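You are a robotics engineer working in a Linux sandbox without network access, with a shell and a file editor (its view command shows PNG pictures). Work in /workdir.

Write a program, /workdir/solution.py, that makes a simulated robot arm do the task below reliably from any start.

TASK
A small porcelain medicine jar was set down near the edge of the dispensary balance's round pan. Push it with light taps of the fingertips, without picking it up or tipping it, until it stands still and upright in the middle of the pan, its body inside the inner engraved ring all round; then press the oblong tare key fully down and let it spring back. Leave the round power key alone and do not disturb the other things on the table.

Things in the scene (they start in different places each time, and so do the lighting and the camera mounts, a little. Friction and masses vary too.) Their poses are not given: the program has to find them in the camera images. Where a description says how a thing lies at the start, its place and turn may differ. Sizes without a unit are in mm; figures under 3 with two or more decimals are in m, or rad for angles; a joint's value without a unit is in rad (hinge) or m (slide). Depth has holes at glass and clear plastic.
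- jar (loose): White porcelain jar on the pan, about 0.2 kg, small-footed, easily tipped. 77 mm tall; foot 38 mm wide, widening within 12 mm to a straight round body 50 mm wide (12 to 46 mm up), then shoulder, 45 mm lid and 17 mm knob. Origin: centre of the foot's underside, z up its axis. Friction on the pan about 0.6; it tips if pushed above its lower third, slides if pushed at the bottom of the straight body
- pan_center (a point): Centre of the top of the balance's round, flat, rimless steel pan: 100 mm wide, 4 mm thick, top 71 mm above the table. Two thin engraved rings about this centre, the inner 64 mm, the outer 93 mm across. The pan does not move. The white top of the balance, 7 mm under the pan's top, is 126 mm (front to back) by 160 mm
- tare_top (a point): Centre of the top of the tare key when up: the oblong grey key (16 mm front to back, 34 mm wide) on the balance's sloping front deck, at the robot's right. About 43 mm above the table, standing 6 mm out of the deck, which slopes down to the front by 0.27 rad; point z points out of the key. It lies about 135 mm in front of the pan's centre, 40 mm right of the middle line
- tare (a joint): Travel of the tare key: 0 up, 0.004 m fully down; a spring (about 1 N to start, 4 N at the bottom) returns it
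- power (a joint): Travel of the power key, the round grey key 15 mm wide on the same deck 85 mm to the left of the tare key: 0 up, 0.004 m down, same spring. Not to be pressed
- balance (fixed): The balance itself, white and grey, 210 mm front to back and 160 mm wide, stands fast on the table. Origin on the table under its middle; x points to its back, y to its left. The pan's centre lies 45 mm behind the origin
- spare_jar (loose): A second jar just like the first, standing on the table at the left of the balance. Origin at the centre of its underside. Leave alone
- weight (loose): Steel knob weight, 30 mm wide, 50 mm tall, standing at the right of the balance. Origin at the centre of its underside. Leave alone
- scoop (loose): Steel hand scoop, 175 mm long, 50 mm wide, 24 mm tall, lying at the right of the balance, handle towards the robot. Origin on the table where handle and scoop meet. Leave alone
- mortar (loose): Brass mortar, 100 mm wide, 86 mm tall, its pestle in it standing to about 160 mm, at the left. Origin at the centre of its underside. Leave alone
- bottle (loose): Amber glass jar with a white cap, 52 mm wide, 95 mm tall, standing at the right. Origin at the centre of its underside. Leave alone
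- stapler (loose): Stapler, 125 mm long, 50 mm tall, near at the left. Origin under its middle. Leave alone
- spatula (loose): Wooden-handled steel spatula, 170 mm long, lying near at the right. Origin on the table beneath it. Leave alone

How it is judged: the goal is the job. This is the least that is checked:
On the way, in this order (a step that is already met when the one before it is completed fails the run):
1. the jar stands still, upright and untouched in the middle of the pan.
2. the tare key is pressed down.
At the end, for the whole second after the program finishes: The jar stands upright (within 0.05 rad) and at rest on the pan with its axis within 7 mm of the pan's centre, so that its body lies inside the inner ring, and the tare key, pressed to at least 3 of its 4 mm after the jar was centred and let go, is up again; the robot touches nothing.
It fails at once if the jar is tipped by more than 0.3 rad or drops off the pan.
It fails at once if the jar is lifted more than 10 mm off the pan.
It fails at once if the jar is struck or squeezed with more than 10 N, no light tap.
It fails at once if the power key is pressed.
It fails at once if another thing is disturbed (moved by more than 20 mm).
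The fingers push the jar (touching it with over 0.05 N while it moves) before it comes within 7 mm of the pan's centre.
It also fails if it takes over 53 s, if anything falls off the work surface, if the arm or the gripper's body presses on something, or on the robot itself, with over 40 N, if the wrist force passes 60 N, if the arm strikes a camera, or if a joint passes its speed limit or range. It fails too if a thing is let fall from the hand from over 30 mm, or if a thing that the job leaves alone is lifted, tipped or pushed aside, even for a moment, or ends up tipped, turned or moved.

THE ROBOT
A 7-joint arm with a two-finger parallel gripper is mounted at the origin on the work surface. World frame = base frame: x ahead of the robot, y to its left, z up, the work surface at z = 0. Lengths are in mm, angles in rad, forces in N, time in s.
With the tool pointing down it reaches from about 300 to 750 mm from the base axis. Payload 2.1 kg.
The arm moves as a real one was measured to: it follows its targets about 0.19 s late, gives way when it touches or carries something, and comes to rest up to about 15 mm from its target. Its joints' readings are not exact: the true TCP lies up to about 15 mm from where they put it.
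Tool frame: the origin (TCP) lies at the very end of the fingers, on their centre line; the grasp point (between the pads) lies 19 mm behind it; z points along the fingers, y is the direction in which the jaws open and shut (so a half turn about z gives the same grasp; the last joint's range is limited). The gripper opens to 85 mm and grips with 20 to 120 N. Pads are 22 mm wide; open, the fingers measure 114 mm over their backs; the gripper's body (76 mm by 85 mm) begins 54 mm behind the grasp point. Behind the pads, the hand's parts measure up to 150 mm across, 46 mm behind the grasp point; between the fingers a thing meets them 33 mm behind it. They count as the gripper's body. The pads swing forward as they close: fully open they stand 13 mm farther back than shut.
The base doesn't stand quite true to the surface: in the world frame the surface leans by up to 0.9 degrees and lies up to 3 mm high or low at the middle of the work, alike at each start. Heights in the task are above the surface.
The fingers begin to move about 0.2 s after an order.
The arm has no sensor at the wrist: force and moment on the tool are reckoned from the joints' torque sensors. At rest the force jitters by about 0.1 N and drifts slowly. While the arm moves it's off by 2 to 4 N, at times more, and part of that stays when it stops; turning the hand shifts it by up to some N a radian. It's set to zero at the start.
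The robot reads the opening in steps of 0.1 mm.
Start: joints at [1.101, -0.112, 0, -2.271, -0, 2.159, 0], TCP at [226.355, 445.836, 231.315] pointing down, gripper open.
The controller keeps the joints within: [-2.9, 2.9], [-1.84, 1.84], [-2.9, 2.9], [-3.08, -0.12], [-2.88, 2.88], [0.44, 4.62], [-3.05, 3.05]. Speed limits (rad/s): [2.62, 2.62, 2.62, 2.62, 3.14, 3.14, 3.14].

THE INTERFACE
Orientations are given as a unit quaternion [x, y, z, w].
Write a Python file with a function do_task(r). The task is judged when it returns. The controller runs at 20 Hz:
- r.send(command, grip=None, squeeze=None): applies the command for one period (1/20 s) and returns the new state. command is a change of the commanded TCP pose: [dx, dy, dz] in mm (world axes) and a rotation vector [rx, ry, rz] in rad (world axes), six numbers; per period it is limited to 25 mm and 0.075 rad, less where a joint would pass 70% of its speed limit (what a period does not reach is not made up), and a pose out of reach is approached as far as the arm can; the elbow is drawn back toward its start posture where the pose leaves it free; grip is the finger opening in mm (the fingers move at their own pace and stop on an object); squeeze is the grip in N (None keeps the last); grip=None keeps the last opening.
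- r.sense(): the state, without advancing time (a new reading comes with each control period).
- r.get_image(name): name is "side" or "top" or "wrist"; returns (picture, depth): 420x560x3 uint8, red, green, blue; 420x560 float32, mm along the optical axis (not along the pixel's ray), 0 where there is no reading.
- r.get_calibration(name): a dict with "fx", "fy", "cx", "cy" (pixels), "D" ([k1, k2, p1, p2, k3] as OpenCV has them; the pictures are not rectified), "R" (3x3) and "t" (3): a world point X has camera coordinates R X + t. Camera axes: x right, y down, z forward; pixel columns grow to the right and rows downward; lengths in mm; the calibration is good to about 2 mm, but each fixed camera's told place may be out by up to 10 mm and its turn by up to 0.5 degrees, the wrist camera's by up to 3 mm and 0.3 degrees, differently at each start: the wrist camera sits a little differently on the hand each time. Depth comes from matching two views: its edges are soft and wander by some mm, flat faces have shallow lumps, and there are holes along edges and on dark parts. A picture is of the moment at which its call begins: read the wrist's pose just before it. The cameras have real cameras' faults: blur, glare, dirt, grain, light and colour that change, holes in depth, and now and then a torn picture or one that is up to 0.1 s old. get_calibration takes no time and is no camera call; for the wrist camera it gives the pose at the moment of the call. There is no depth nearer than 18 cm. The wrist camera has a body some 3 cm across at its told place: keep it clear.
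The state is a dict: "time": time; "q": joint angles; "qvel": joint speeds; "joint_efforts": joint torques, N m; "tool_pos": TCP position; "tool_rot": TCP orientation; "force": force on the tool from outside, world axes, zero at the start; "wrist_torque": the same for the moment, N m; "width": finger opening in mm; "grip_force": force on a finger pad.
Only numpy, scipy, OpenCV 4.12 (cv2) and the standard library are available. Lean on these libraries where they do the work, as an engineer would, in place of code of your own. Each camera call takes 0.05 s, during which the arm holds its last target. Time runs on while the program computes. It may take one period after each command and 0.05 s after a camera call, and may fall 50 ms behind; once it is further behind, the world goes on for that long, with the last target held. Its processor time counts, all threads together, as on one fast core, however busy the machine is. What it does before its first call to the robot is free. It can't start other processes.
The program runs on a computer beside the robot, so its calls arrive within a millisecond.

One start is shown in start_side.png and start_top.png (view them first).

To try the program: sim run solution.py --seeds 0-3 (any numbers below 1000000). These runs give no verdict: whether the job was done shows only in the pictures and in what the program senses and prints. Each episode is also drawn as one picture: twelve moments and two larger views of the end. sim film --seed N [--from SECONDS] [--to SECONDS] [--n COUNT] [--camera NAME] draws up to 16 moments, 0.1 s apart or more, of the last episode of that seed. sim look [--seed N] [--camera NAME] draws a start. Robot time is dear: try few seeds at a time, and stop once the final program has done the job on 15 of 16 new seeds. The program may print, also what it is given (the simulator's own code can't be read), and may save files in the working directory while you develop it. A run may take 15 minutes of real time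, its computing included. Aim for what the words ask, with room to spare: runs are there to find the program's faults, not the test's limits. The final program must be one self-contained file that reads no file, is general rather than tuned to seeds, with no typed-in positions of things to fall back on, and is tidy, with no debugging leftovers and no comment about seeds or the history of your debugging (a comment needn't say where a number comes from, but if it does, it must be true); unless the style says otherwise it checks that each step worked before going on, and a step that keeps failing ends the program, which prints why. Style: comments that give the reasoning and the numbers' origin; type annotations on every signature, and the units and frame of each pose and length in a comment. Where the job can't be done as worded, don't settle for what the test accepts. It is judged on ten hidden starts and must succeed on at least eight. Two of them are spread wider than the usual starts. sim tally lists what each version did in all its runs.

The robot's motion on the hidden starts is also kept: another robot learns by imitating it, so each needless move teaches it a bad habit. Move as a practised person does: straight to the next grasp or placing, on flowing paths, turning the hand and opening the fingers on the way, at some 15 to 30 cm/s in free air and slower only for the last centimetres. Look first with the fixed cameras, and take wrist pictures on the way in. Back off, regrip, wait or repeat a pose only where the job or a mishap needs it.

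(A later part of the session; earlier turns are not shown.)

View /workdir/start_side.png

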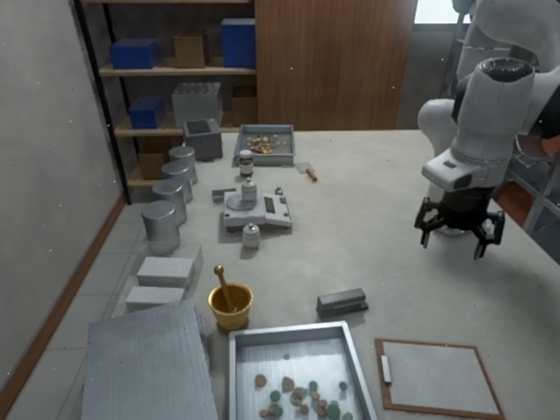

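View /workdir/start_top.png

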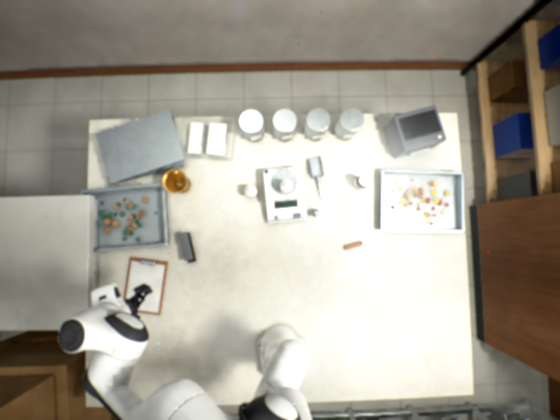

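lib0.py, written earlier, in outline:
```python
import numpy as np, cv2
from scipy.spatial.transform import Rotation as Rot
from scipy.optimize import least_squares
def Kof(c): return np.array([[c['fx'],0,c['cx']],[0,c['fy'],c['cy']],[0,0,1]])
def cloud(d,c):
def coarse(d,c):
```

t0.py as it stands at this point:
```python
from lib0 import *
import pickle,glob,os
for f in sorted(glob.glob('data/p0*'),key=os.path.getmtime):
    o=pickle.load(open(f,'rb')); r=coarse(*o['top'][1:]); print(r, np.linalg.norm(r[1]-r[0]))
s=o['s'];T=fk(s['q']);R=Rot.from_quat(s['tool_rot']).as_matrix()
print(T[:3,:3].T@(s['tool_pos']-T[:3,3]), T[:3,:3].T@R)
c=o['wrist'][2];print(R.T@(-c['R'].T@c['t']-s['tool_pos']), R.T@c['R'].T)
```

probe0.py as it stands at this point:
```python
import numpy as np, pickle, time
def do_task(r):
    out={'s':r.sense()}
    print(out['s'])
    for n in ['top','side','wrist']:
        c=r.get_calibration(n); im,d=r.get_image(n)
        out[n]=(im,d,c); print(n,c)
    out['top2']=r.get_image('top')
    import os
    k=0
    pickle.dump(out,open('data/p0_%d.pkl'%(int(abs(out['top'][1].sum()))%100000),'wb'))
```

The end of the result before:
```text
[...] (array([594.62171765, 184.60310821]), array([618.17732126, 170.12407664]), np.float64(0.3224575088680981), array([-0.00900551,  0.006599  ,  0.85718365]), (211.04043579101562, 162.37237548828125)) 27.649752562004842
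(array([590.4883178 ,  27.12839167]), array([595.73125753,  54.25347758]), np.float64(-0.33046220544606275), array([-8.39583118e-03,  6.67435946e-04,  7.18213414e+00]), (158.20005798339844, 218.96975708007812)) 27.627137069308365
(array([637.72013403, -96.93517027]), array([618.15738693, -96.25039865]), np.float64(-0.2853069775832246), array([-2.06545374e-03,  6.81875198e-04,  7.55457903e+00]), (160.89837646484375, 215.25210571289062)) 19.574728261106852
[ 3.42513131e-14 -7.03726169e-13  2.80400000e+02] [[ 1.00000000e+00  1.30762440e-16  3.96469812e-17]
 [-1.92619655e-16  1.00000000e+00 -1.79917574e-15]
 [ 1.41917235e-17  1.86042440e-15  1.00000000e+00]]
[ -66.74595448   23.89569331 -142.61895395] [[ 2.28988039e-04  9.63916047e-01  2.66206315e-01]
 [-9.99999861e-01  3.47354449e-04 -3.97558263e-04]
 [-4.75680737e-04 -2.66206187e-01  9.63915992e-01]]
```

```bash
cd /workdir; sed -i '/print/d' probe0.py; sed -i "s/c=r.get_calibration(n); im,d=r.get_image(n)/c=r.get_calibration(n); im,d=r.get_image(n); out[n]=(im,d,c)/" probe0.py; sim run probe0.py --seeds 4-17 >/dev/null; cat > t0.py <<'E'
from lib0 import *
import pickle,glob,os
np.set_printoptions(precision=2,suppress=True)
for f in sorted(glob.glob('data/p0*'),key=os.path.getmtime):
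    o=pickle.load(open(f,'rb')); r=coarse(*o['top'][1:])
    if r is None: print(f,None); continue
    d=r[1]-r[0]
    print(f,r[0],'r %.0f yaw %.2f off %.0f dir(bal) %.0f'%(np.linalg.norm(r[0]),r[2],np.linalg.norm(d),np.degrees(np.arctan2(d[1],d[0])-r[2])),np.array(r[4]),r[3]*[1000,1000,1])
E
python3 t0.py
```

```text
data/p0_67328.pkl [ 662.31 -161.64] r 682 yaw 0.09 off 17 dir(bal) -141 [210.71 166.7 ] [-7.52 -7.1   7.26]
data/p0_65216.pkl [594.62 184.6 ] r 623 yaw 0.32 off 28 dir(bal) -50 [211.04 162.37] [-9.01  6.6   0.86]
data/p0_8000.pkl [590.49  27.13] r 591 yaw -0.33 off 28 dir(bal) 98 [158.2  218.97] [-8.4   0.67  7.18]
data/p0_59648.pkl [637.72 -96.94] r 645 yaw -0.29 off 20 dir(bal) 194 [160.9  215.25] [-2.07  0.68  7.55]
data/p0_44608.pkl [666.41 -23.09] r 667 yaw -0.19 off 27 dir(bal) 113 [155.57 214.66] [-0.32 -2.09 -0.86]
data/p0_89248.pkl [573.49   3.79] r 574 yaw 0.28 off 24 dir(bal) -3 [211.87 160.62] [-4.67 -7.8  10.04]
data/p0_14304.pkl [590.52 -90.21] r 597 yaw -0.30 off 23 dir(bal) -115 [163.22 215.64] [-9.61 -1.   -3.77]
data/p0_55872.pkl [610.31  66.75] r 614 yaw -0.34 off 19 dir(bal) -125 [157.39 214.55] [-6.92 -0.58  0.99]
data/p0_72480.pkl [558.53 109.77] r 569 yaw 0.22 off 25 dir(bal) -39 [212.25 162.73] [-7.29 -1.14  8.6 ]
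data/p0_52928.pkl [620.95 -92.27] r 628 yaw -0.27 off 26 dir(bal) 138 [161.48 214.06] [-8.85  5.32  4.6 ]
data/p0_21696.pkl [659.25 -14.64] r 659 yaw 0.20 off 20 dir(bal) 128 [215.74 160.75] [-4.88 -1.89  5.35]
data/p0_17984.pkl [ 639.73 -117.16] r 650 yaw 0.15 off 22 dir(bal) 169 [213.89 168.13] [-11.59  -2.59   8.78]
data/p0_30624.pkl [649.82  36.3 ] r 651 yaw 0.29 off 27 dir(bal) 88 [213.83 162.34] [0.06 0.71 4.27]
data/p0_41696.pkl [640.45 114.26] r 651 yaw -0.24 off 25 dir(bal) -126 [157.44 217.51] [-2.79  4.05  0.07]
data/p0_20448.pkl [548.04 139.87] r 566 yaw 0.04 off 21 dir(bal) 166 [210.82 162.15] [-6.4  -2.05  7.01]
data/p0_36608.pkl [574.86 -57.05] r 578 yaw -0.33 off 25 dir(bal) -22 [159.17 214.11] [-11.55   2.54   9.92]
data/p0_3328.pkl [604.42  33.9 ] r 605 yaw -0.12 off 18 dir(bal) 135 [162.03 213.44] [-5.9  -6.47  5.06]
data/p0_39136.pkl [ 591.29 -189.9 ] r 621 yaw -0.02 off 24 dir(bal) 134 [171.15 212.65] [-11.26   1.55   4.49]
```

```bash
cd /workdir; cat > probe1.py <<'E'
import sys; sys.path.insert(0,'/workdir')
from lib0 import *
import pickle
def do_task(r):
    log=[];pics=[]
    c=r.get_calibration('top'); im,d=r.get_image('top')
    pan,jar,yawb,pl,_=coarse(d,c)
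    s=r.sense(); st={'p':s['tool_pos'].copy(),'R':Rot.from_quat(s['tool_rot'])}
    def send(p,R,g=None):
        s=r.send(np.r_[p-st['p'],(R*st['R'].inv()).as_rotvec()],grip=g); st['p']=p;st['R']=R
        log.append((s,p,R.as_quat()))
    def ori(y,t): return Rot.from_euler('z',y)*Rot.from_euler('y',t)*Rot.from_euler('x',np.pi)
    def move(p,yt,T,g=None):
        p0=st['p'].copy(); y0=st['yt']; n=int(T*20)
        for i in range(1,n+1):
            u=i/n; u=u*u*(3-2*u); send(p0+u*(p-p0),ori(*(y0+u*(yt-y0))),g)
        st['yt']=yt
    def hold(T):
        for i in range(int(T*20)): send(st['p'],st['R'])
    def pic(n='wrist'):
        s=r.sense();c=r.get_calibration(n);im,d=r.get_image(n);pics.append((n,im,d,c,s))
    st['yt']=np.array([1.101,0])
    u=(jar-pan)/np.linalg.norm(jar-pan); az=np.arctan2(pan[1],pan[0])
    rel=(np.arctan2(u[1],u[0])-az+np.pi)%(2*np.pi)-np.pi; yaw=az+np.clip(rel,-2.85,2.85)
    z=pl@np.r_[pan,1]+71
    yt=np.array([yaw,0.26])
    pic()
    move(np.r_[jar+u*55,z+115],yt,max(2.5,abs(yaw-1.1)*1.1),24); hold(0.6); pic(); pic(); pic('side')
    move(np.r_[jar+u*55,z+60],yt,0.8); hold(0.6); pic()
    move(np.r_[jar+u*55,z+30],yt,0.6); hold(0.6); pic(); pic('side'); 
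    for k in range(3):
        move(st['p']+np.r_[u*3,0],yt,0.3); hold(0.7); pic()
    move(st['p']+np.r_[-u*12,0],yt,1.0); hold(0.7); pic()
    move(st['p']+np.r_[0,0,90],yt,1.0); hold(0.3)
    pickle.dump((log,pics,(pan,jar,yawb,pl)),open('data/p1_%d.pkl'%pan[0],'wb'))
E
sim run probe1.py --seeds 0-2; ls data/p1*
```

```text
seed 0: ran (13.6 s)
  peaks (forces smoothed over 0.04 s; joint_speed as a share of its limit): {'wrist_N': 0.8, 'joint_speed': 0.21}
seed 1: ran (13.6 s)
  peaks (forces smoothed over 0.04 s; joint_speed as a share of its limit): {'wrist_N': 4.7, 'joint_speed': 0.3}
seed 2: ran (15.6 s)
  peaks (forces smoothed over 0.04 s; joint_speed as a share of its limit): {'wrist_N': 0.68, 'joint_speed': 0.25}
seed 0 drawn, picture: /workdir/pics/film_21_0.png
seed 1 drawn, picture: /workdir/pics/film_21_1.png
seed 2 drawn, picture: /workdir/pics/film_21_2.png
3 run
data/p1_590.pkl
data/p1_594.pkl
data/p1_637.pkl
```

```bash
cd /workdir; cat > v1.py <<'E'
from lib0 import *
import pickle,glob,os
np.set_printoptions(precision=2,suppress=True,linewidth=160)
rows=[]
for f in sorted(glob.glob('data/p1*'),key=os.path.getmtime):
    log,pics,g=pickle.load(open(f,'rb'))
    w=[p for p in pics if p[0]=='wrist']
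    n,im,d,c,s=w[1]; P=cloud(d,c)
    h=cv2.applyColorMap(np.clip((P[...,2]-20)*255/140,0,255).astype(np.uint8),cv2.COLORMAP_TURBO); h[d==0]=0
    rows.append(np.hstack([im[...,::-1],h,w[-1][1][...,::-1]]))
    print(f)
    for s,p,q in log[::6]: print('%.2f'%s['time'],p,s['tool_pos']-p,(Rot.from_quat(s['tool_rot'])*Rot.from_quat(q).inv()).as_rotvec()*57.3,s['force'],'%.1f'%s['width'])
cv2.imwrite('pics/a.png',np.vstack(rows))
E
python3 v1.py
```

View /workdir/pics/a.png

View /workdir/pics/film_21_1.png

```text
data/p1_590.pkl
0.15 [226.97 445.72 231.83] [-0.44  0.4   0.05] [ 0.08 -0.04 -0.02] [ 0.03  0.01 -0.  ] 85.4
0.45 [246.73 428.09 229.55] [-16.17  15.89   2.26] [ 0.79 -0.33 -1.14] [-1.6  -0.55 -0.06] 66.3
0.75 [290.07 389.42 224.56] [-29.34  31.43   3.5 ] [ 1.73 -0.37 -2.24] [-0.98  2.28 -1.56] 24.2
1.05 [349.13 336.73 217.76] [-37.12  37.37   5.44] [ 2.43 -0.47 -2.93] [-0.9   1.62 -1.09] 24.0
1.35 [416.05 277.02 210.06] [-45.58  36.46   3.74] [ 3.   -0.71 -3.19] [-2.43 -0.13 -0.39] 24.0
1.65 [482.97 217.31 202.35] [-47.56  35.5    5.02] [ 3.36 -0.96 -3.17] [ 0.68  2.11 -2.65] 24.0
1.95 [542.03 164.62 195.55] [-43.45  31.27   4.64] [ 3.28 -1.08 -2.9 ] [-0.91  2.48 -2.24] 24.0
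2.25 [585.37 125.95 190.56] [-33.35  23.02   2.54] [ 2.8  -1.02 -2.37] [-3.92  1.21 -1.59] 24.0
2.55 [605.13 108.32 188.29] [-16.52   9.47  -0.84] [ 1.96 -0.84 -1.66] [-1.83  0.09 -2.13] 24.0
2.85 [605.58 107.92 188.24] [-3.99  1.56 -3.6 ] [ 1.27 -0.65 -1.15] [-2.51 -0.39 -2.35] 24.0
3.15 [605.58 107.92 188.24] [-3.43  3.76 -3.25] [ 1.21 -0.54 -0.7 ] [-0.97 -0.25 -2.92] 24.0
3.60 [605.58 107.92 175.48] [-3.2   3.17  8.67] [ 1.23 -0.42 -0.54] [-1.77  0.1  -2.08] 24.0
3.90 [605.58 107.92 145.99] [-4.78  2.29 22.09] [ 0.88  0.61 -0.39] [-2.22 -0.4  -0.94] 24.0
4.20 [605.58 107.92 133.24] [-2.82  1.65  5.76] [0.67 1.05 0.05] [-2.39  1.88 -1.32] 24.0
4.50 [605.58 107.92 133.24] [-2.43  1.48 -1.15] [0.6  1.16 0.15] [-1.94  0.42 -2.3 ] 24.0
4.85 [605.58 107.92 132.65] [-2.35  1.49 -1.04] [0.6  1.15 0.16] [-2.23  0.28 -2.19] 24.0
5.15 [605.58 107.92 114.52] [-1.81  1.85 15.22] [0.68 0.99 0.15] [-3.   -0.13 -1.47] 24.0
5.45 [605.58 107.92 103.24] [-2.44  1.47  7.41] [0.64 1.01 0.13] [-2.5 -0.5 -1. ] 24.0
5.75 [605.58 107.92 103.24] [-2.55  1.33 -0.35] [0.54 1.13 0.14] [-2.32 -0.32 -1.39] 24.0
6.15 [605.62 108.14 103.24] [-2.47  1.08 -0.59] [0.55 1.11 0.14] [-2.31 -0.02 -1.73] 24.0
6.45 [606.12 110.87 103.24] [-3.28 -0.26 -0.79] [0.58 1.1  0.15] [-2.15 -0.12 -1.68] 24.0
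6.75 [606.12 110.87 103.24] [-3.64  1.51 -0.98] [0.59 1.08 0.18] [-2.24  0.14 -1.55] 24.0
7.05 [606.12 110.87 103.24] [-3.55  1.02 -1.1 ] [0.59 1.09 0.17] [-2.67  0.29 -1.77] 24.0
7.40 [606.62 113.6  103.24] [-4.17 -1.21 -1.25] [0.6  1.09 0.17] [-2.43  0.02 -1.84] 24.0
7.70 [606.66 113.82 103.24] [-4.73  1.07 -1.46] [0.64 1.06 0.2 ] [-1.22  0.6  -2.33] 24.0
8.00 [606.66 113.82 103.24] [-4.7   0.95 -1.49] [0.63 1.06 0.2 ] [-1.03  0.77 -2.35] 24.0
8.35 [606.93 115.3  103.24] [-4.97 -0.56 -1.57] [0.63 1.06 0.19] [-1.01  0.63 -2.05] 24.0
8.65 [607.2  116.77 103.24] [-5.76  0.27 -1.77] [0.7  1.05 0.21] [-1.12  0.42 -2.16] 24.0
8.95 [607.2  116.77 103.24] [-5.84  0.76 -1.79] [0.69 1.03 0.22] [-1.25  0.47 -2.17] 24.0
9.30 [607.18 116.69 103.24] [-5.8   0.76 -1.8 ] [0.67 1.03 0.22] [-1.25  0.29 -2.07] 24.0
9.60 [606.59 113.45 103.24] [-5.04  3.26 -1.79] [0.65 1.02 0.18] [-1.59  0.33 -2.05] 24.0
9.90 [605.65 108.29 103.24] [-3.24  4.42 -1.7 ] [ 0.55  1.   -0.07] [-1.9   0.02 -1.14] 24.0
10.20 [605.05 105.05 103.24] [-1.74  3.17 -1.61] [ 0.45  0.98 -0.37] [-2.05  0.37 -1.05] 24.0
10.50 [605.04 104.97 103.24] [-1.35  1.66 -1.57] [ 0.41  0.96 -0.46] [-1.81  0.5  -0.85] 24.0
10.80 [605.04 104.97 103.24] [-1.32  1.65 -1.55] [ 0.4   0.95 -0.44] [-1.82  0.46 -0.87] 24.0
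11.15 [605.04 104.97 108.71] [-1.34  1.75 -7.04] [ 0.39  0.96 -0.42] [-1.85  0.42 -1.06] 24.0
11.45 [605.04 104.97 141.51] [  1.11   2.67 -32.52] [ 0.62  0.34 -0.41] [-2.25  0.02 -3.57] 24.0
11.75 [605.04 104.97 179.18] [  2.61   3.76 -32.42] [ 0.79 -0.29 -0.93] [-1.55 -0.45 -2.73] 24.0
12.05 [605.04 104.97 193.24] [  2.01   3.99 -10.98] [ 0.89 -0.57 -1.05] [-1.66 -0.34 -3.51] 24.0
data/p1_594.pkl
0.15 [227.04 445.76 231.82] [-0.51  0.35  0.06] [ 0.08 -0.04  0.11] [ 0.01 -0.02  0.02] 85.4
0.45 [249.93 429.94 229.25] [-18.11  13.44   2.6 ] [ 0.78 -0.37  4.21] [-1.43  2.46  0.64] 66.3
0.75 [300.14 395.24 223.63] [-32.7   24.77   4.87] [ 1.63 -0.94  8.01] [-2.6   2.16 -1.47] 24.2
1.05 [368.57 347.96 215.96] [-44.27  25.86   3.69] [ 1.73 -1.7  10.43] [-1.26 -0.29  0.68] 24.0
1.35 [446.11 294.39 207.28] [-49.45  23.77   6.27] [ 0.8  -2.91 11.87] [-2.2   0.09  0.81] 24.0
1.65 [523.64 240.81 198.59] [-52.19  21.19   7.65] [ 0.16 -3.11 11.71] [-2.76  1.13  0.56] 24.0
1.95 [592.07 193.53 190.93] [-48.98  16.36   7.37] [-0.47 -2.8  10.21] [-2.36  1.57  1.05] 24.0
2.25 [642.28 158.83 185.3 ] [-38.09   7.74   5.02] [-1.   -2.12  7.51] [-2.18  3.08  0.31] 24.0
2.55 [665.18 143.01 182.74] [-19.08  -4.37   0.49] [-1.27 -1.27  3.73] [-4.29  2.19 -0.01] 24.0
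2.85 [665.7  142.65 182.68] [-3.65 -7.89 -3.85] [-0.83 -0.74  1.12] [-4.79  2.19 -0.57] 24.0
3.15 [665.7  142.65 182.68] [-2.11 -0.35 -2.76] [ 0.22 -0.66  0.66] [-4.54  2.32 -0.14] 24.0
3.60 [665.7  142.65 169.92] [-2.3   0.85  9.37] [ 0.82 -0.41  0.45] [-3.78  2.37  0.27] 24.0
3.90 [665.7  142.65 140.44] [-3.29  0.79 22.38] [0.71 0.37 0.59] [-4.5   3.01  1.62] 24.0
4.20 [665.7  142.65 127.68] [-1.83  0.59  5.09] [0.6  0.62 0.55] [-3.3   1.19  1.26] 24.0
4.50 [665.7  142.65 127.68] [-0.93  0.15  0.7 ] [0.61 0.56 0.6 ] [-4.54  1.91  0.36] 24.0
4.85 [665.7  142.65 127.09] [-0.84  0.19  0.98] [0.6  0.56 0.6 ] [-4.54  2.01  0.18] 24.0
5.15 [665.7  142.65 108.96] [-0.71  0.4  16.18] [0.63 0.45 0.59] [-4.1   2.7   1.79] 24.0
5.45 [665.7  142.65  97.68] [ 0.64 -0.99 13.3 ] [0.59 0.17 0.46] [-3.84  0.75  3.26] 24.0
5.75 [665.7  142.65  97.68] [-0.7  -0.51  0.93] [0.52 0.49 0.58] [-4.22  1.21  2.45] 24.0
6.15 [665.89 142.54  97.68] [-0.87 -0.41  0.95] [0.54 0.5  0.58] [-4.78  1.17  2.18] 24.0
6.45 [668.29 141.15  97.68] [-3.28  0.71  0.99] [0.57 0.51 0.58] [-5.27  1.81  1.81] 24.0
6.75 [668.29 141.15  97.68] [-3.27  0.24  1.06] [0.6  0.53 0.57] [-4.89  2.06  1.63] 24.0
7.05 [668.29 141.15  97.68] [-3.38  0.33  1.1 ] [0.59 0.55 0.58] [-4.44  1.99  1.47] 24.0
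7.40 [670.69 139.76  97.68] [-5.78  1.39  1.14] [0.57 0.56 0.59] [-4.57  1.99  1.68] 24.0
7.70 [670.89 139.65  97.68] [-5.69 -0.13  1.16] [0.56 0.55 0.56] [-4.7   2.25  1.53] 24.0
8.00 [670.89 139.65  97.68] [-5.75 -0.02  1.23] [0.56 0.56 0.58] [-4.33  2.02  1.94] 24.0
8.35 [672.19 138.89  97.68] [-7.1   0.75  1.25] [0.56 0.57 0.59] [-4.42  1.9   2.01] 24.0
8.65 [673.48 138.14  97.68] [-7.66  0.02  0.99] [0.52 0.53 0.54] [-4.92  2.19  2.08] 24.0
8.95 [673.48 138.14  97.68] [-7.12 -0.28  0.71] [0.54 0.5  0.56] [-5.22  2.33  2.14] 24.0
9.30 [673.41 138.19  97.68] [-7.02 -0.13  0.77] [0.54 0.5  0.58] [-5.06  2.15  2.22] 24.0
9.60 [670.56 139.84  97.68] [-4.26 -1.35  0.82] [0.56 0.51 0.57] [-4.82  2.12  2.32] 24.0
9.90 [666.03 142.46  97.68] [-0.23 -1.36  0.97] [0.65 0.55 0.56] [-5.64  1.48  2.06] 24.0
10.20 [663.18 144.11  97.68] [ 2.3  -1.15  0.73] [0.67 0.55 0.55] [-4.19  0.06  2.49] 24.0
10.50 [663.1  144.16  97.68] [ 2.38 -0.72  0.12] [0.67 0.49 0.54] [-4.01  0.21  2.91] 24.0
10.80 [663.1  144.16  97.68] [ 2.37 -0.65  0.1 ] [0.66 0.49 0.54] [-3.95  0.09  2.8 ] 24.0
11.15 [663.1  144.16 103.15] [ 2.37 -0.63 -5.37] [0.64 0.49 0.54] [-3.77  0.14  2.58] 24.0
11.45 [663.1  144.16 135.95] [  4.28   0.98 -31.35] [ 0.74 -0.02  0.46] [-3.18  0.4   0.12] 24.0
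11.75 [663.1  144.16 173.62] [  3.39   2.45 -31.29] [ 0.83 -0.4   0.46] [-3.17  2.13 -2.44] 24.0
12.05 [663.1  144.16 187.68] [ 2.43  2.27 -9.57] [ 0.86 -0.58  0.44] [-2.92 -0.28  0.34] 24.0
data/p1_637.pkl
0.15 [226.64 445.91 231.86] [-0.12  0.2   0.01] [ 0.06 -0.03  0.08] [-0.01 -0.03 -0.02] 85.4
0.45 [232.31 436.82 231.19] [-3.95  8.34  0.67] [ 0.29 -0.13  3.57] [-0.29  0.71  0.41] 66.3
0.75 [245.57 415.55 229.63] [-5.94 19.94 -1.19] [ 0.42 -0.22  7.19] [ 0.68  0.01 -0.22] 24.2
1.05 [265.2  384.05 227.32] [-6.63 28.32 -3.57] [ 0.38 -0.41 10.08] [ 0.21 -1.04  1.39] 24.0
1.35 [290.03 344.22 224.39] [-7.53 32.05 -2.66] [ 0.14 -0.79 12.47] [-0.91  0.23  0.17] 24.0
1.65 [318.84 297.99 221.  ] [-7.39 32.87 -2.27] [-0.5 -1.3 14.4] [-1.82 -1.47  0.19] 24.0
1.95 [350.45 247.28 217.27] [-7.86 31.38 -2.08] [-1.39 -1.45 15.79] [-1.34  0.8  -1.05] 24.0
2.25 [383.66 194.01 213.36] [-11.79  28.89  -1.17] [-2.07 -0.6  16.55] [-4.43  1.01  0.79] 24.0
2.55 [417.26 140.1  209.4 ] [-15.62  27.04   0.28] [-2.3   0.23 16.77] [-2.89  0.79 -1.98] 24.0
2.85 [450.07  87.47 205.54] [-19.52  25.83   3.49] [-2.04  0.37 16.38] [-3.62 -0.05 -1.33] 24.0
3.15 [480.88  38.04 201.91] [-22.46  24.86   3.94] [-1.74  0.57 15.43] [-0.77  0.3   0.58] 24.0
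3.45 [508.5   -6.27 198.65] [-25.75  23.41   0.88] [-1.44  0.86 13.92] [-2.12  1.26 -0.66] 24.0
3.75 [531.73 -43.54 195.92] [-24.67  19.88   0.99] [-1.1   1.02 11.84] [-3.94  1.38  1.01] 24.0
4.05 [549.37 -71.84 193.84] [-21.49  15.09   0.54] [-0.59  1.06  9.1 ] [-0.02 -0.28  0.05] 24.0
4.35 [560.23 -89.26 192.56] [-16.35  11.31  -0.47] [0.2  0.89 5.74] [0.52 1.75 0.77] 24.0
4.65 [563.23 -94.08 192.2 ] [-10.15   5.3   -1.82] [0.8  0.69 1.94] [-0.13  1.9   1.83] 24.0
4.95 [563.23 -94.08 192.2 ] [-8.07  4.02 -2.37] [0.94 0.7  0.84] [0.5  1.82 1.45] 24.0
5.40 [563.23 -94.08 191.59] [-7.99  4.   -1.64] [0.95 0.69 0.75] [0.4  1.83 1.54] 24.0
5.70 [563.23 -94.08 169.83] [-6.71  3.22 16.7 ] [0.76 0.63 0.7 ] [0.3  1.36 3.17] 24.0
6.00 [563.23 -94.08 142.28] [-3.88  0.54 19.06] [-0.1   0.94  0.51] [-1.31  1.58  1.79] 24.0
6.30 [563.23 -94.08 137.2 ] [-3.56  0.28 -0.49] [-0.37  1.37  0.04] [ 1.13 -0.65 -0.14] 24.0
6.60 [563.23 -94.08 137.2 ] [-3.24 -0.2  -2.39] [-0.35  1.34 -0.04] [-0.17 -0.45 -0.04] 24.0
6.95 [563.23 -94.08 132.52] [-3.09 -0.03  2.3 ] [-0.27  1.3  -0.05] [ 0.16 -0.19 -0.14] 24.0
7.25 [563.23 -94.08 111.89] [-2.53  0.39 16.09] [-0.22  1.09 -0.18] [-2.47  0.42  1.37] 24.0
7.55 [563.23 -94.08 107.2 ] [-3.39  0.59  0.84] [-0.23  1.3  -0.18] [-2.58  0.89  0.07] 24.0
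7.85 [563.23 -94.08 107.2 ] [-3.29  0.4  -1.93] [-0.2   1.31 -0.22] [-2.35  1.02 -0.16] 24.0
8.25 [561.73 -94.02 107.2 ] [-1.63  0.5  -1.89] [-0.1   1.26 -0.25] [-2.39  0.88  0.13] 24.0
8.55 [560.23 -93.96 107.2 ] [-0.16  0.37 -1.91] [-0.02  1.25 -0.29] [-2.12  0.6  -0.13] 24.0
8.85 [560.23 -93.96 107.2 ] [-0.12  0.44 -1.91] [ 0.05  1.23 -0.31] [-1.92  0.43 -0.03] 24.0
9.20 [560.01 -93.95 107.2 ] [ 0.15  0.63 -1.93] [ 0.12  1.21 -0.32] [-1.93  0.28 -0.24] 24.0
9.50 [557.23 -93.84 107.2 ] [ 2.08  0.52 -2.77] [ 0.15  1.22 -0.36] [-1.79 -0.03  0.08] 24.0
9.80 [557.23 -93.84 107.2 ] [ 1.    0.56 -3.82] [ 0.19  1.25 -0.4 ] [-1.9   0.03  0.83] 24.0
10.10 [557.23 -93.84 107.2 ] [ 1.09  0.69 -3.78] [ 0.23  1.23 -0.4 ] [-1.97 -0.02  0.3 ] 24.0
10.45 [554.46 -93.74 107.2 ] [ 3.68  0.61 -3.98] [ 0.27  1.22 -0.42] [-1.72 -0.24  0.27] 24.0
10.75 [554.23 -93.73 107.2 ] [ 2.26  0.53 -5.52] [ 0.28  1.28 -0.47] [-1.05 -0.07  0.03] 24.0
11.05 [554.23 -93.73 107.2 ] [ 2.25  0.65 -5.56] [ 0.3   1.27 -0.47] [-0.95 -0.46  0.07] 24.0
11.40 [554.96 -93.76 107.2 ] [ 1.56  0.73 -5.54] [ 0.33  1.25 -0.48] [-0.95 -0.45  0.28] 24.0
11.70 [559.33 -93.93 107.2 ] [-2.65  1.17 -5.48] [ 0.35  1.23 -0.46] [-1.12 -0.82  0.08] 24.0
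12.00 [564.35 -94.12 107.2 ] [-7.3   2.06 -5.32] [ 0.35  1.17 -0.39] [-0.61 -0.87  0.49] 24.0
12.30 [566.23 -94.19 107.2 ] [-6.98  2.37 -3.58] [ 0.33  0.94 -0.34] [-0.74 -0.32 -0.37] 24.0
12.60 [566.23 -94.19 107.2 ] [-6.26  2.32 -2.98] [ 0.34  0.86 -0.34] [-0.8  -0.75 -0.67] 24.0
12.90 [566.23 -94.19 107.2 ] [-6.26  2.35 -2.99] [ 0.36  0.86 -0.35] [-0.85 -0.73 -0.46] 24.0
13.25 [566.23 -94.19 121.27] [ -5.46   2.24 -16.38] [ 0.36  0.77 -0.35] [-1.5  -0.52 -0.3 ] 24.0
13.55 [566.23 -94.19 158.93] [  1.94   2.16 -36.84] [ 0.43 -0.04 -0.13] [-2.54  0.41 -1.15] 24.0
13.85 [566.23 -94.19 191.74] [  4.62   3.38 -27.91] [ 0.65 -0.38  0.52] [ 0.74 -0.58 -1.58] 24.0
14.15 [566.23 -94.19 197.2 ] [ 3.15  4.28 -6.48] [ 0.71 -0.61  0.59] [-0.18  1.26 -1.11] 24.0
```

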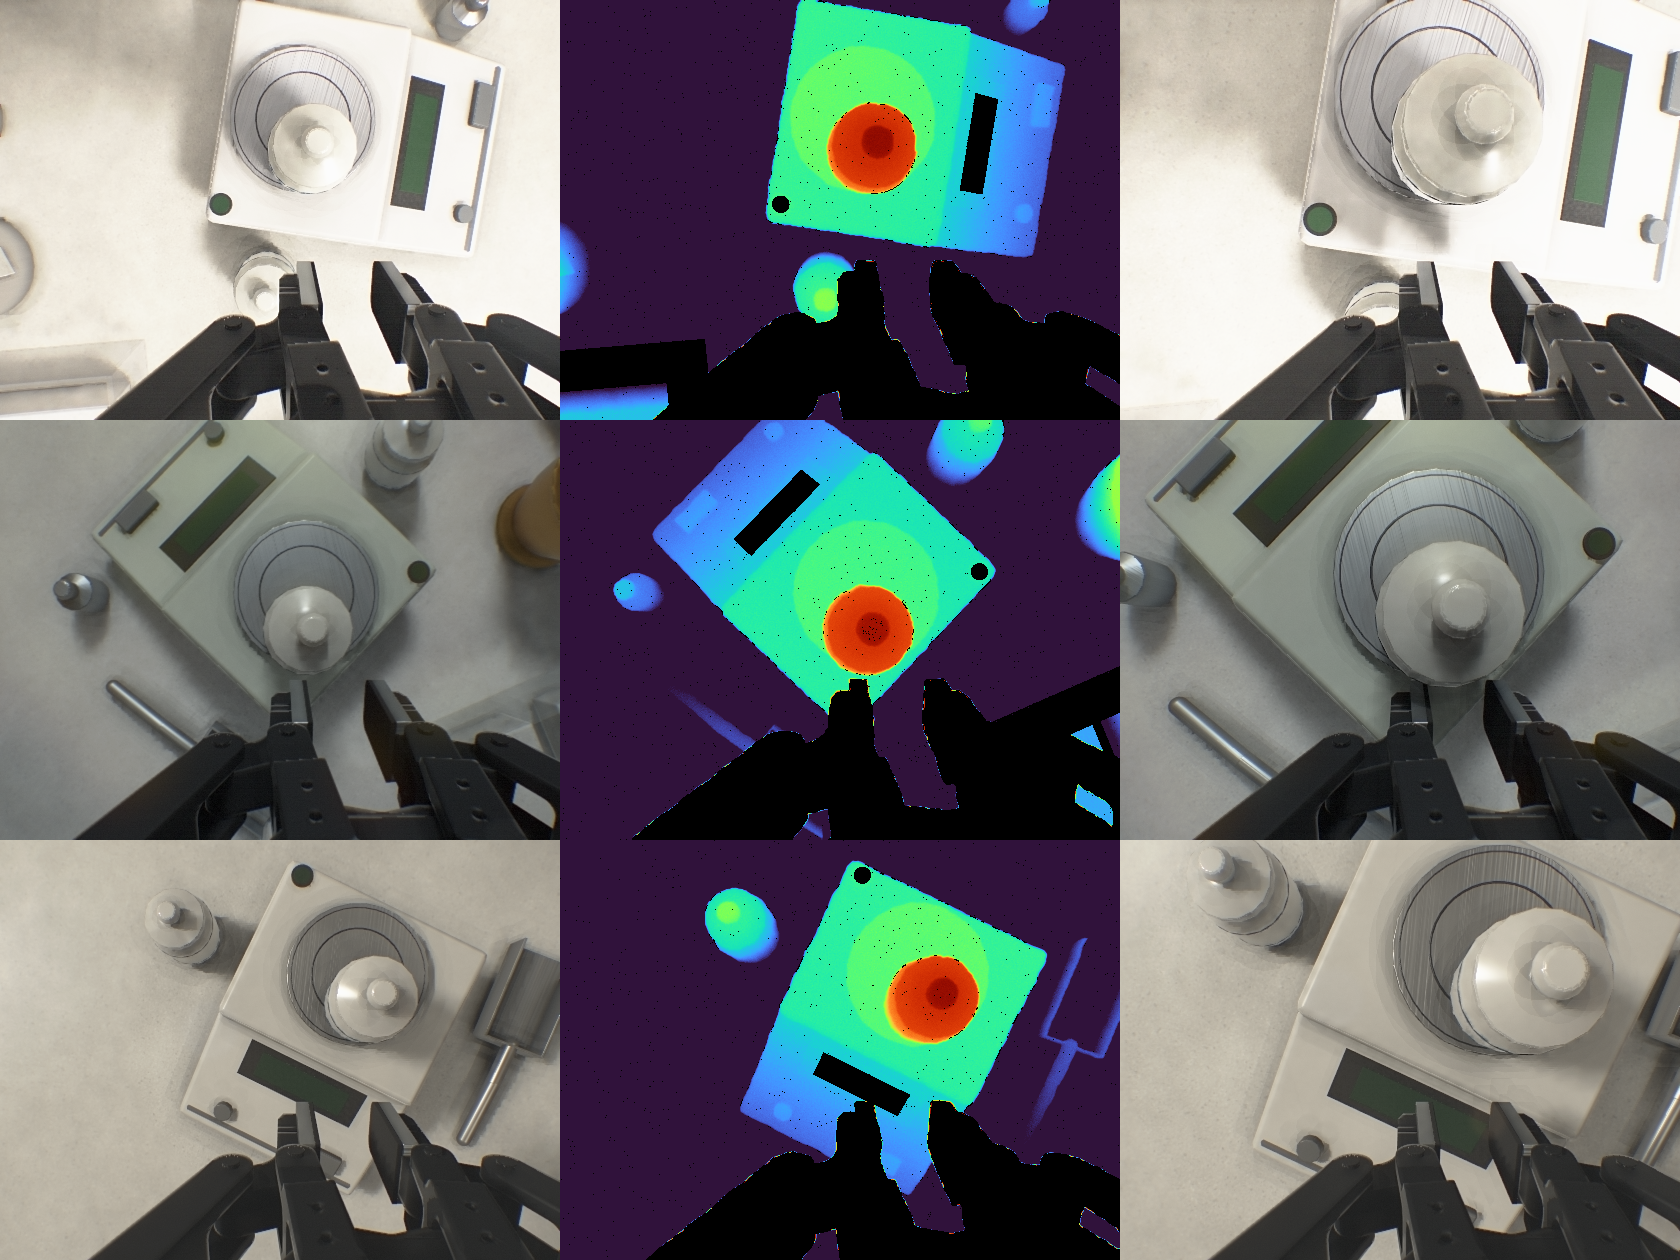

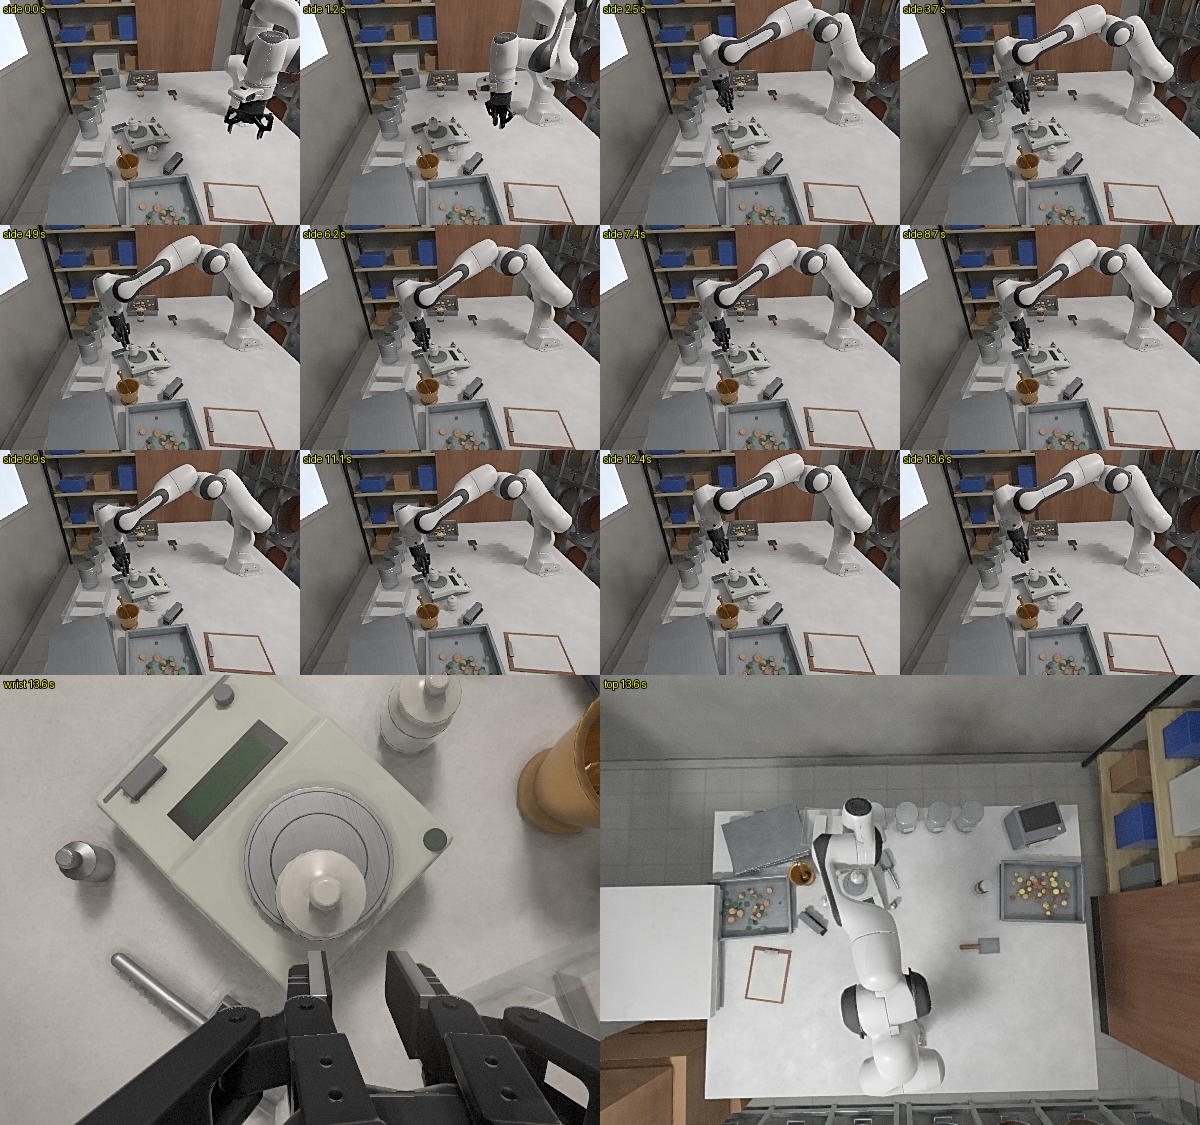

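```bash
cd /workdir; cat > v2.py <<'E'
from lib0 import *
import pickle,glob,os
np.set_printoptions(precision=2,suppress=True,linewidth=160)
def plane(Q,tols=(8,4,2)):
    A=np.c_[Q[:,:2],np.ones(len(Q))]; m=np.ones(len(Q),bool)
    for tol in tols:
        p=np.linalg.lstsq(A[m],Q[m,2],rcond=None)[0]; m=abs(A@p-Q[:,2])<tol
    return p,np.std((A@p-Q[:,2])[m])
can=np.full((900,1500,3),255,np.uint8)
for k,f in enumerate(sorted(glob.glob('data/p1*'),key=os.path.getmtime)):
    log,pics,(pan,jar,yb,pl)=pickle.load(open(f,'rb'))
    w=[p for p in pics if p[0]=='wrist']
    n,im,d,c,s=w[1]; P=cloud(d,c)[d>0]
    pt,sd=plane(P[(abs(P[:,2])<20)]); h=P[:,2]-P[:,:2]@pt[:2]-pt[2]
    near=np.linalg.norm(P[:,:2]-pan,axis=1)<80
    print(f,'table',pt*[1000,1000,1],sd,'z at pan',pt@np.r_[pan,1],'top cam',pl@np.r_[pan,1])
    hist,e=np.histogram(h[near],np.arange(58,78,1.));print(hist)
    kn=P[near&(h>144)]; print('knob',kn.mean(0),'coarse jar',jar,'pan',pan,'tool',w[3][4]['tool_pos'],w[4][4]['tool_pos'])
    cx=kn[:,:2].mean(0); J=near&(h>75); rr=np.linalg.norm(P[J,:2]-cx,axis=1)
    for a,b in zip(rr,h[J]-71): cv2.circle(can,(int(k*500+a*10),int(880-b*10)),1,(0,0,0))
    for z in range(0,81,10): cv2.line(can,(0,880-z*10),(1500,880-z*10),(0,0,255),1)
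    for x in range(0,31,5): cv2.line(can,(k*500+x*10,0),(k*500+x*10,900),(255,0,0),1)
cv2.imwrite('pics/a.png',can)
for f in sorted(glob.glob('data/p0*'),key=os.path.getmtime):
    o=pickle.load(open(f,'rb')); r=coarse(*o['top'][1:]); d,c=o['top'][1:]; P=cloud(d,c)[d>0]
    m=(P[:,0]>r[0][0]+70)&(P[:,0]<900)&(abs(P[:,1]-r[0][1])<120)&(P[:,2]>90)
    print(r[0],np.percentile(P[m,0],1),np.percentile(P[m,2],90))
E
python3 v2.py
cat > v3.py <<'E'
from lib0 import *
import pickle,glob,os
def jac(q):
    T=np.eye(4);zs=[];ps=[]
    for (a,d,al),t in zip(DH,q):
        ca,sa,ct,st=np.cos(al),np.sin(al),np.cos(t),np.sin(t)
        T=T@np.array([[ct,-st,0,a],[st*ca,ct*ca,-sa,-d*sa],[st*sa,ct*sa,ca,d*ca],[0,0,0,1]]);zs.append(T[:3,2]);ps.append(T[:3,3])
    p=T[:3,3]+280.4*T[:3,2]
    return np.array([np.r_[np.cross(z,p-o),z] for z,o in zip(zs,ps)]).T
if __name__=='__main__':
  can=np.full((1400,1500,3),255,np.uint8)
  for k,f in enumerate(sorted(glob.glob('data/p1*'),key=os.path.getmtime)):
    log,_,_=pickle.load(open(f,'rb'))
    E=[];V=[];T=[]
    for s,p,q in log:
        e=np.r_[p-s['tool_pos'],(Rot.from_quat(q)*Rot.from_quat(s['tool_rot']).inv()).as_rotvec()]
        E.append(np.linalg.pinv(jac(s['q']))@e);V.append(s['qvel']);T.append(s['time'])
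    E=np.array(E);V=np.array(V);T=np.array(T)
    print(log[-1][0]['q'])
    for j in range(7):
        y0=100+200*j; cv2.line(can,(0,y0),(1500,y0),(200,200,200))
        for yy in(-50,50): cv2.line(can,(0,y0+yy),(1500,y0+yy),(235,235,235))
        for a,col in((E[:,j]*5000,(0,0,255)),(V[:,j]*1000,(255,0,0)),((E[:,j]-.17*V[:,j])*5000,(0,140,0))):
            cv2.polylines(can,[np.c_[k*500+T*34,y0-np.clip(a,-99,99)].astype(np.int32)],False,col)
  cv2.imwrite('pics/b.png',can)
E
python3 v3.py
```

View /workdir/pics/a.png

View /workdir/pics/b.png

```text
data/p1_590.pkl table [ 24.58 -10.28  -5.98] 0.7212684388649463 z at pan 8.26577963720554 top cam 2.237961662372353
[  59   78  115  280 1778 7398 7153 1433  174  128  174 1090 4489 3608  574   43   31   22   21]
knob [597.58  52.51 155.62] coarse jar [595.67  53.82] pan [590.77  27.06] tool [603.25 109.41 131.75] [603.16 109.22 102.75]
data/p1_594.pkl table [ 13.52 -20.09   0.13] 0.7204509551401187 z at pan 4.481771085235747 top cam -3.320978329028074
[  72   88  111  266 1351 5176 4758  921  191  122  155 1201 4871 3683  482   35   20   19   11]
knob [635.82 148.65 152.98] coarse jar [618.11 170.23] pan [594.75 183.77] tool [664.83 142.85 128.14] [665.02 142.14  98.63]
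data/p1_637.pkl table [ 13.17 -14.4   -1.67] 0.7376559050930902 z at pan 8.117888842392105 top cam 6.204033619695728
[  91   85  125  375 2491 7550 5038  766  168  129  224 1587 4493 2474  283   49   38   28   27]
knob [ 612.99 -106.85  155.06] coarse jar [618.19 -96.19] pan [637.21 -96.93] tool [560.04 -94.25 134.8 ] [560.03 -93.61 105.29]
[ 662.31 -161.64] 831.8587883813866 131.88748526363446
[594.62 184.6 ] 823.2628738290936 124.4652471178564
[590.49  27.13] 836.2515174183558 130.18263415058144
[637.72 -96.94] 838.8372001472617 135.3636415971607
[666.41 -23.09] 829.0941982655204 129.2477282794848
[573.49   3.79] 823.8798670561434 135.79966205483274
[590.52 -90.21] 824.8203976726073 118.2834544335432
[610.31  66.75] 831.0473283376083 124.80729218968413
[558.53 109.77] 833.5591267173486 132.5494295869411
[620.95 -92.27] 828.9434435190101 126.42793853830658
[659.25 -14.64] 840.9886691751954 130.9001017532193
[ 639.73 -117.16] 820.5326463548006 129.42385415698826
[649.82  36.3 ] 837.6938024059475 134.58071081545185
[640.45 114.26] 831.2788475460627 128.06528638500387
[548.04 139.87] 826.7861870256434 131.2279732315665
[574.86 -57.05] 830.2282422144003 129.62162735409711
[604.42  33.9 ] 823.2946897037145 129.6341917838577
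[ 591.29 -189.9 ] 820.7312307042779 124.34637736014972
[ 0.37510537  0.34929586 -0.12613017 -1.77697778 -0.19655769  2.01447332
 -1.02172816]
[ 0.11038794  0.65963965  0.0556578  -1.27893162  0.14204637  1.74344691
  0.63480439]
[-0.20631195  0.01365656  0.0256471  -2.32158799  0.18363959  2.58206763
  2.66774873]
```

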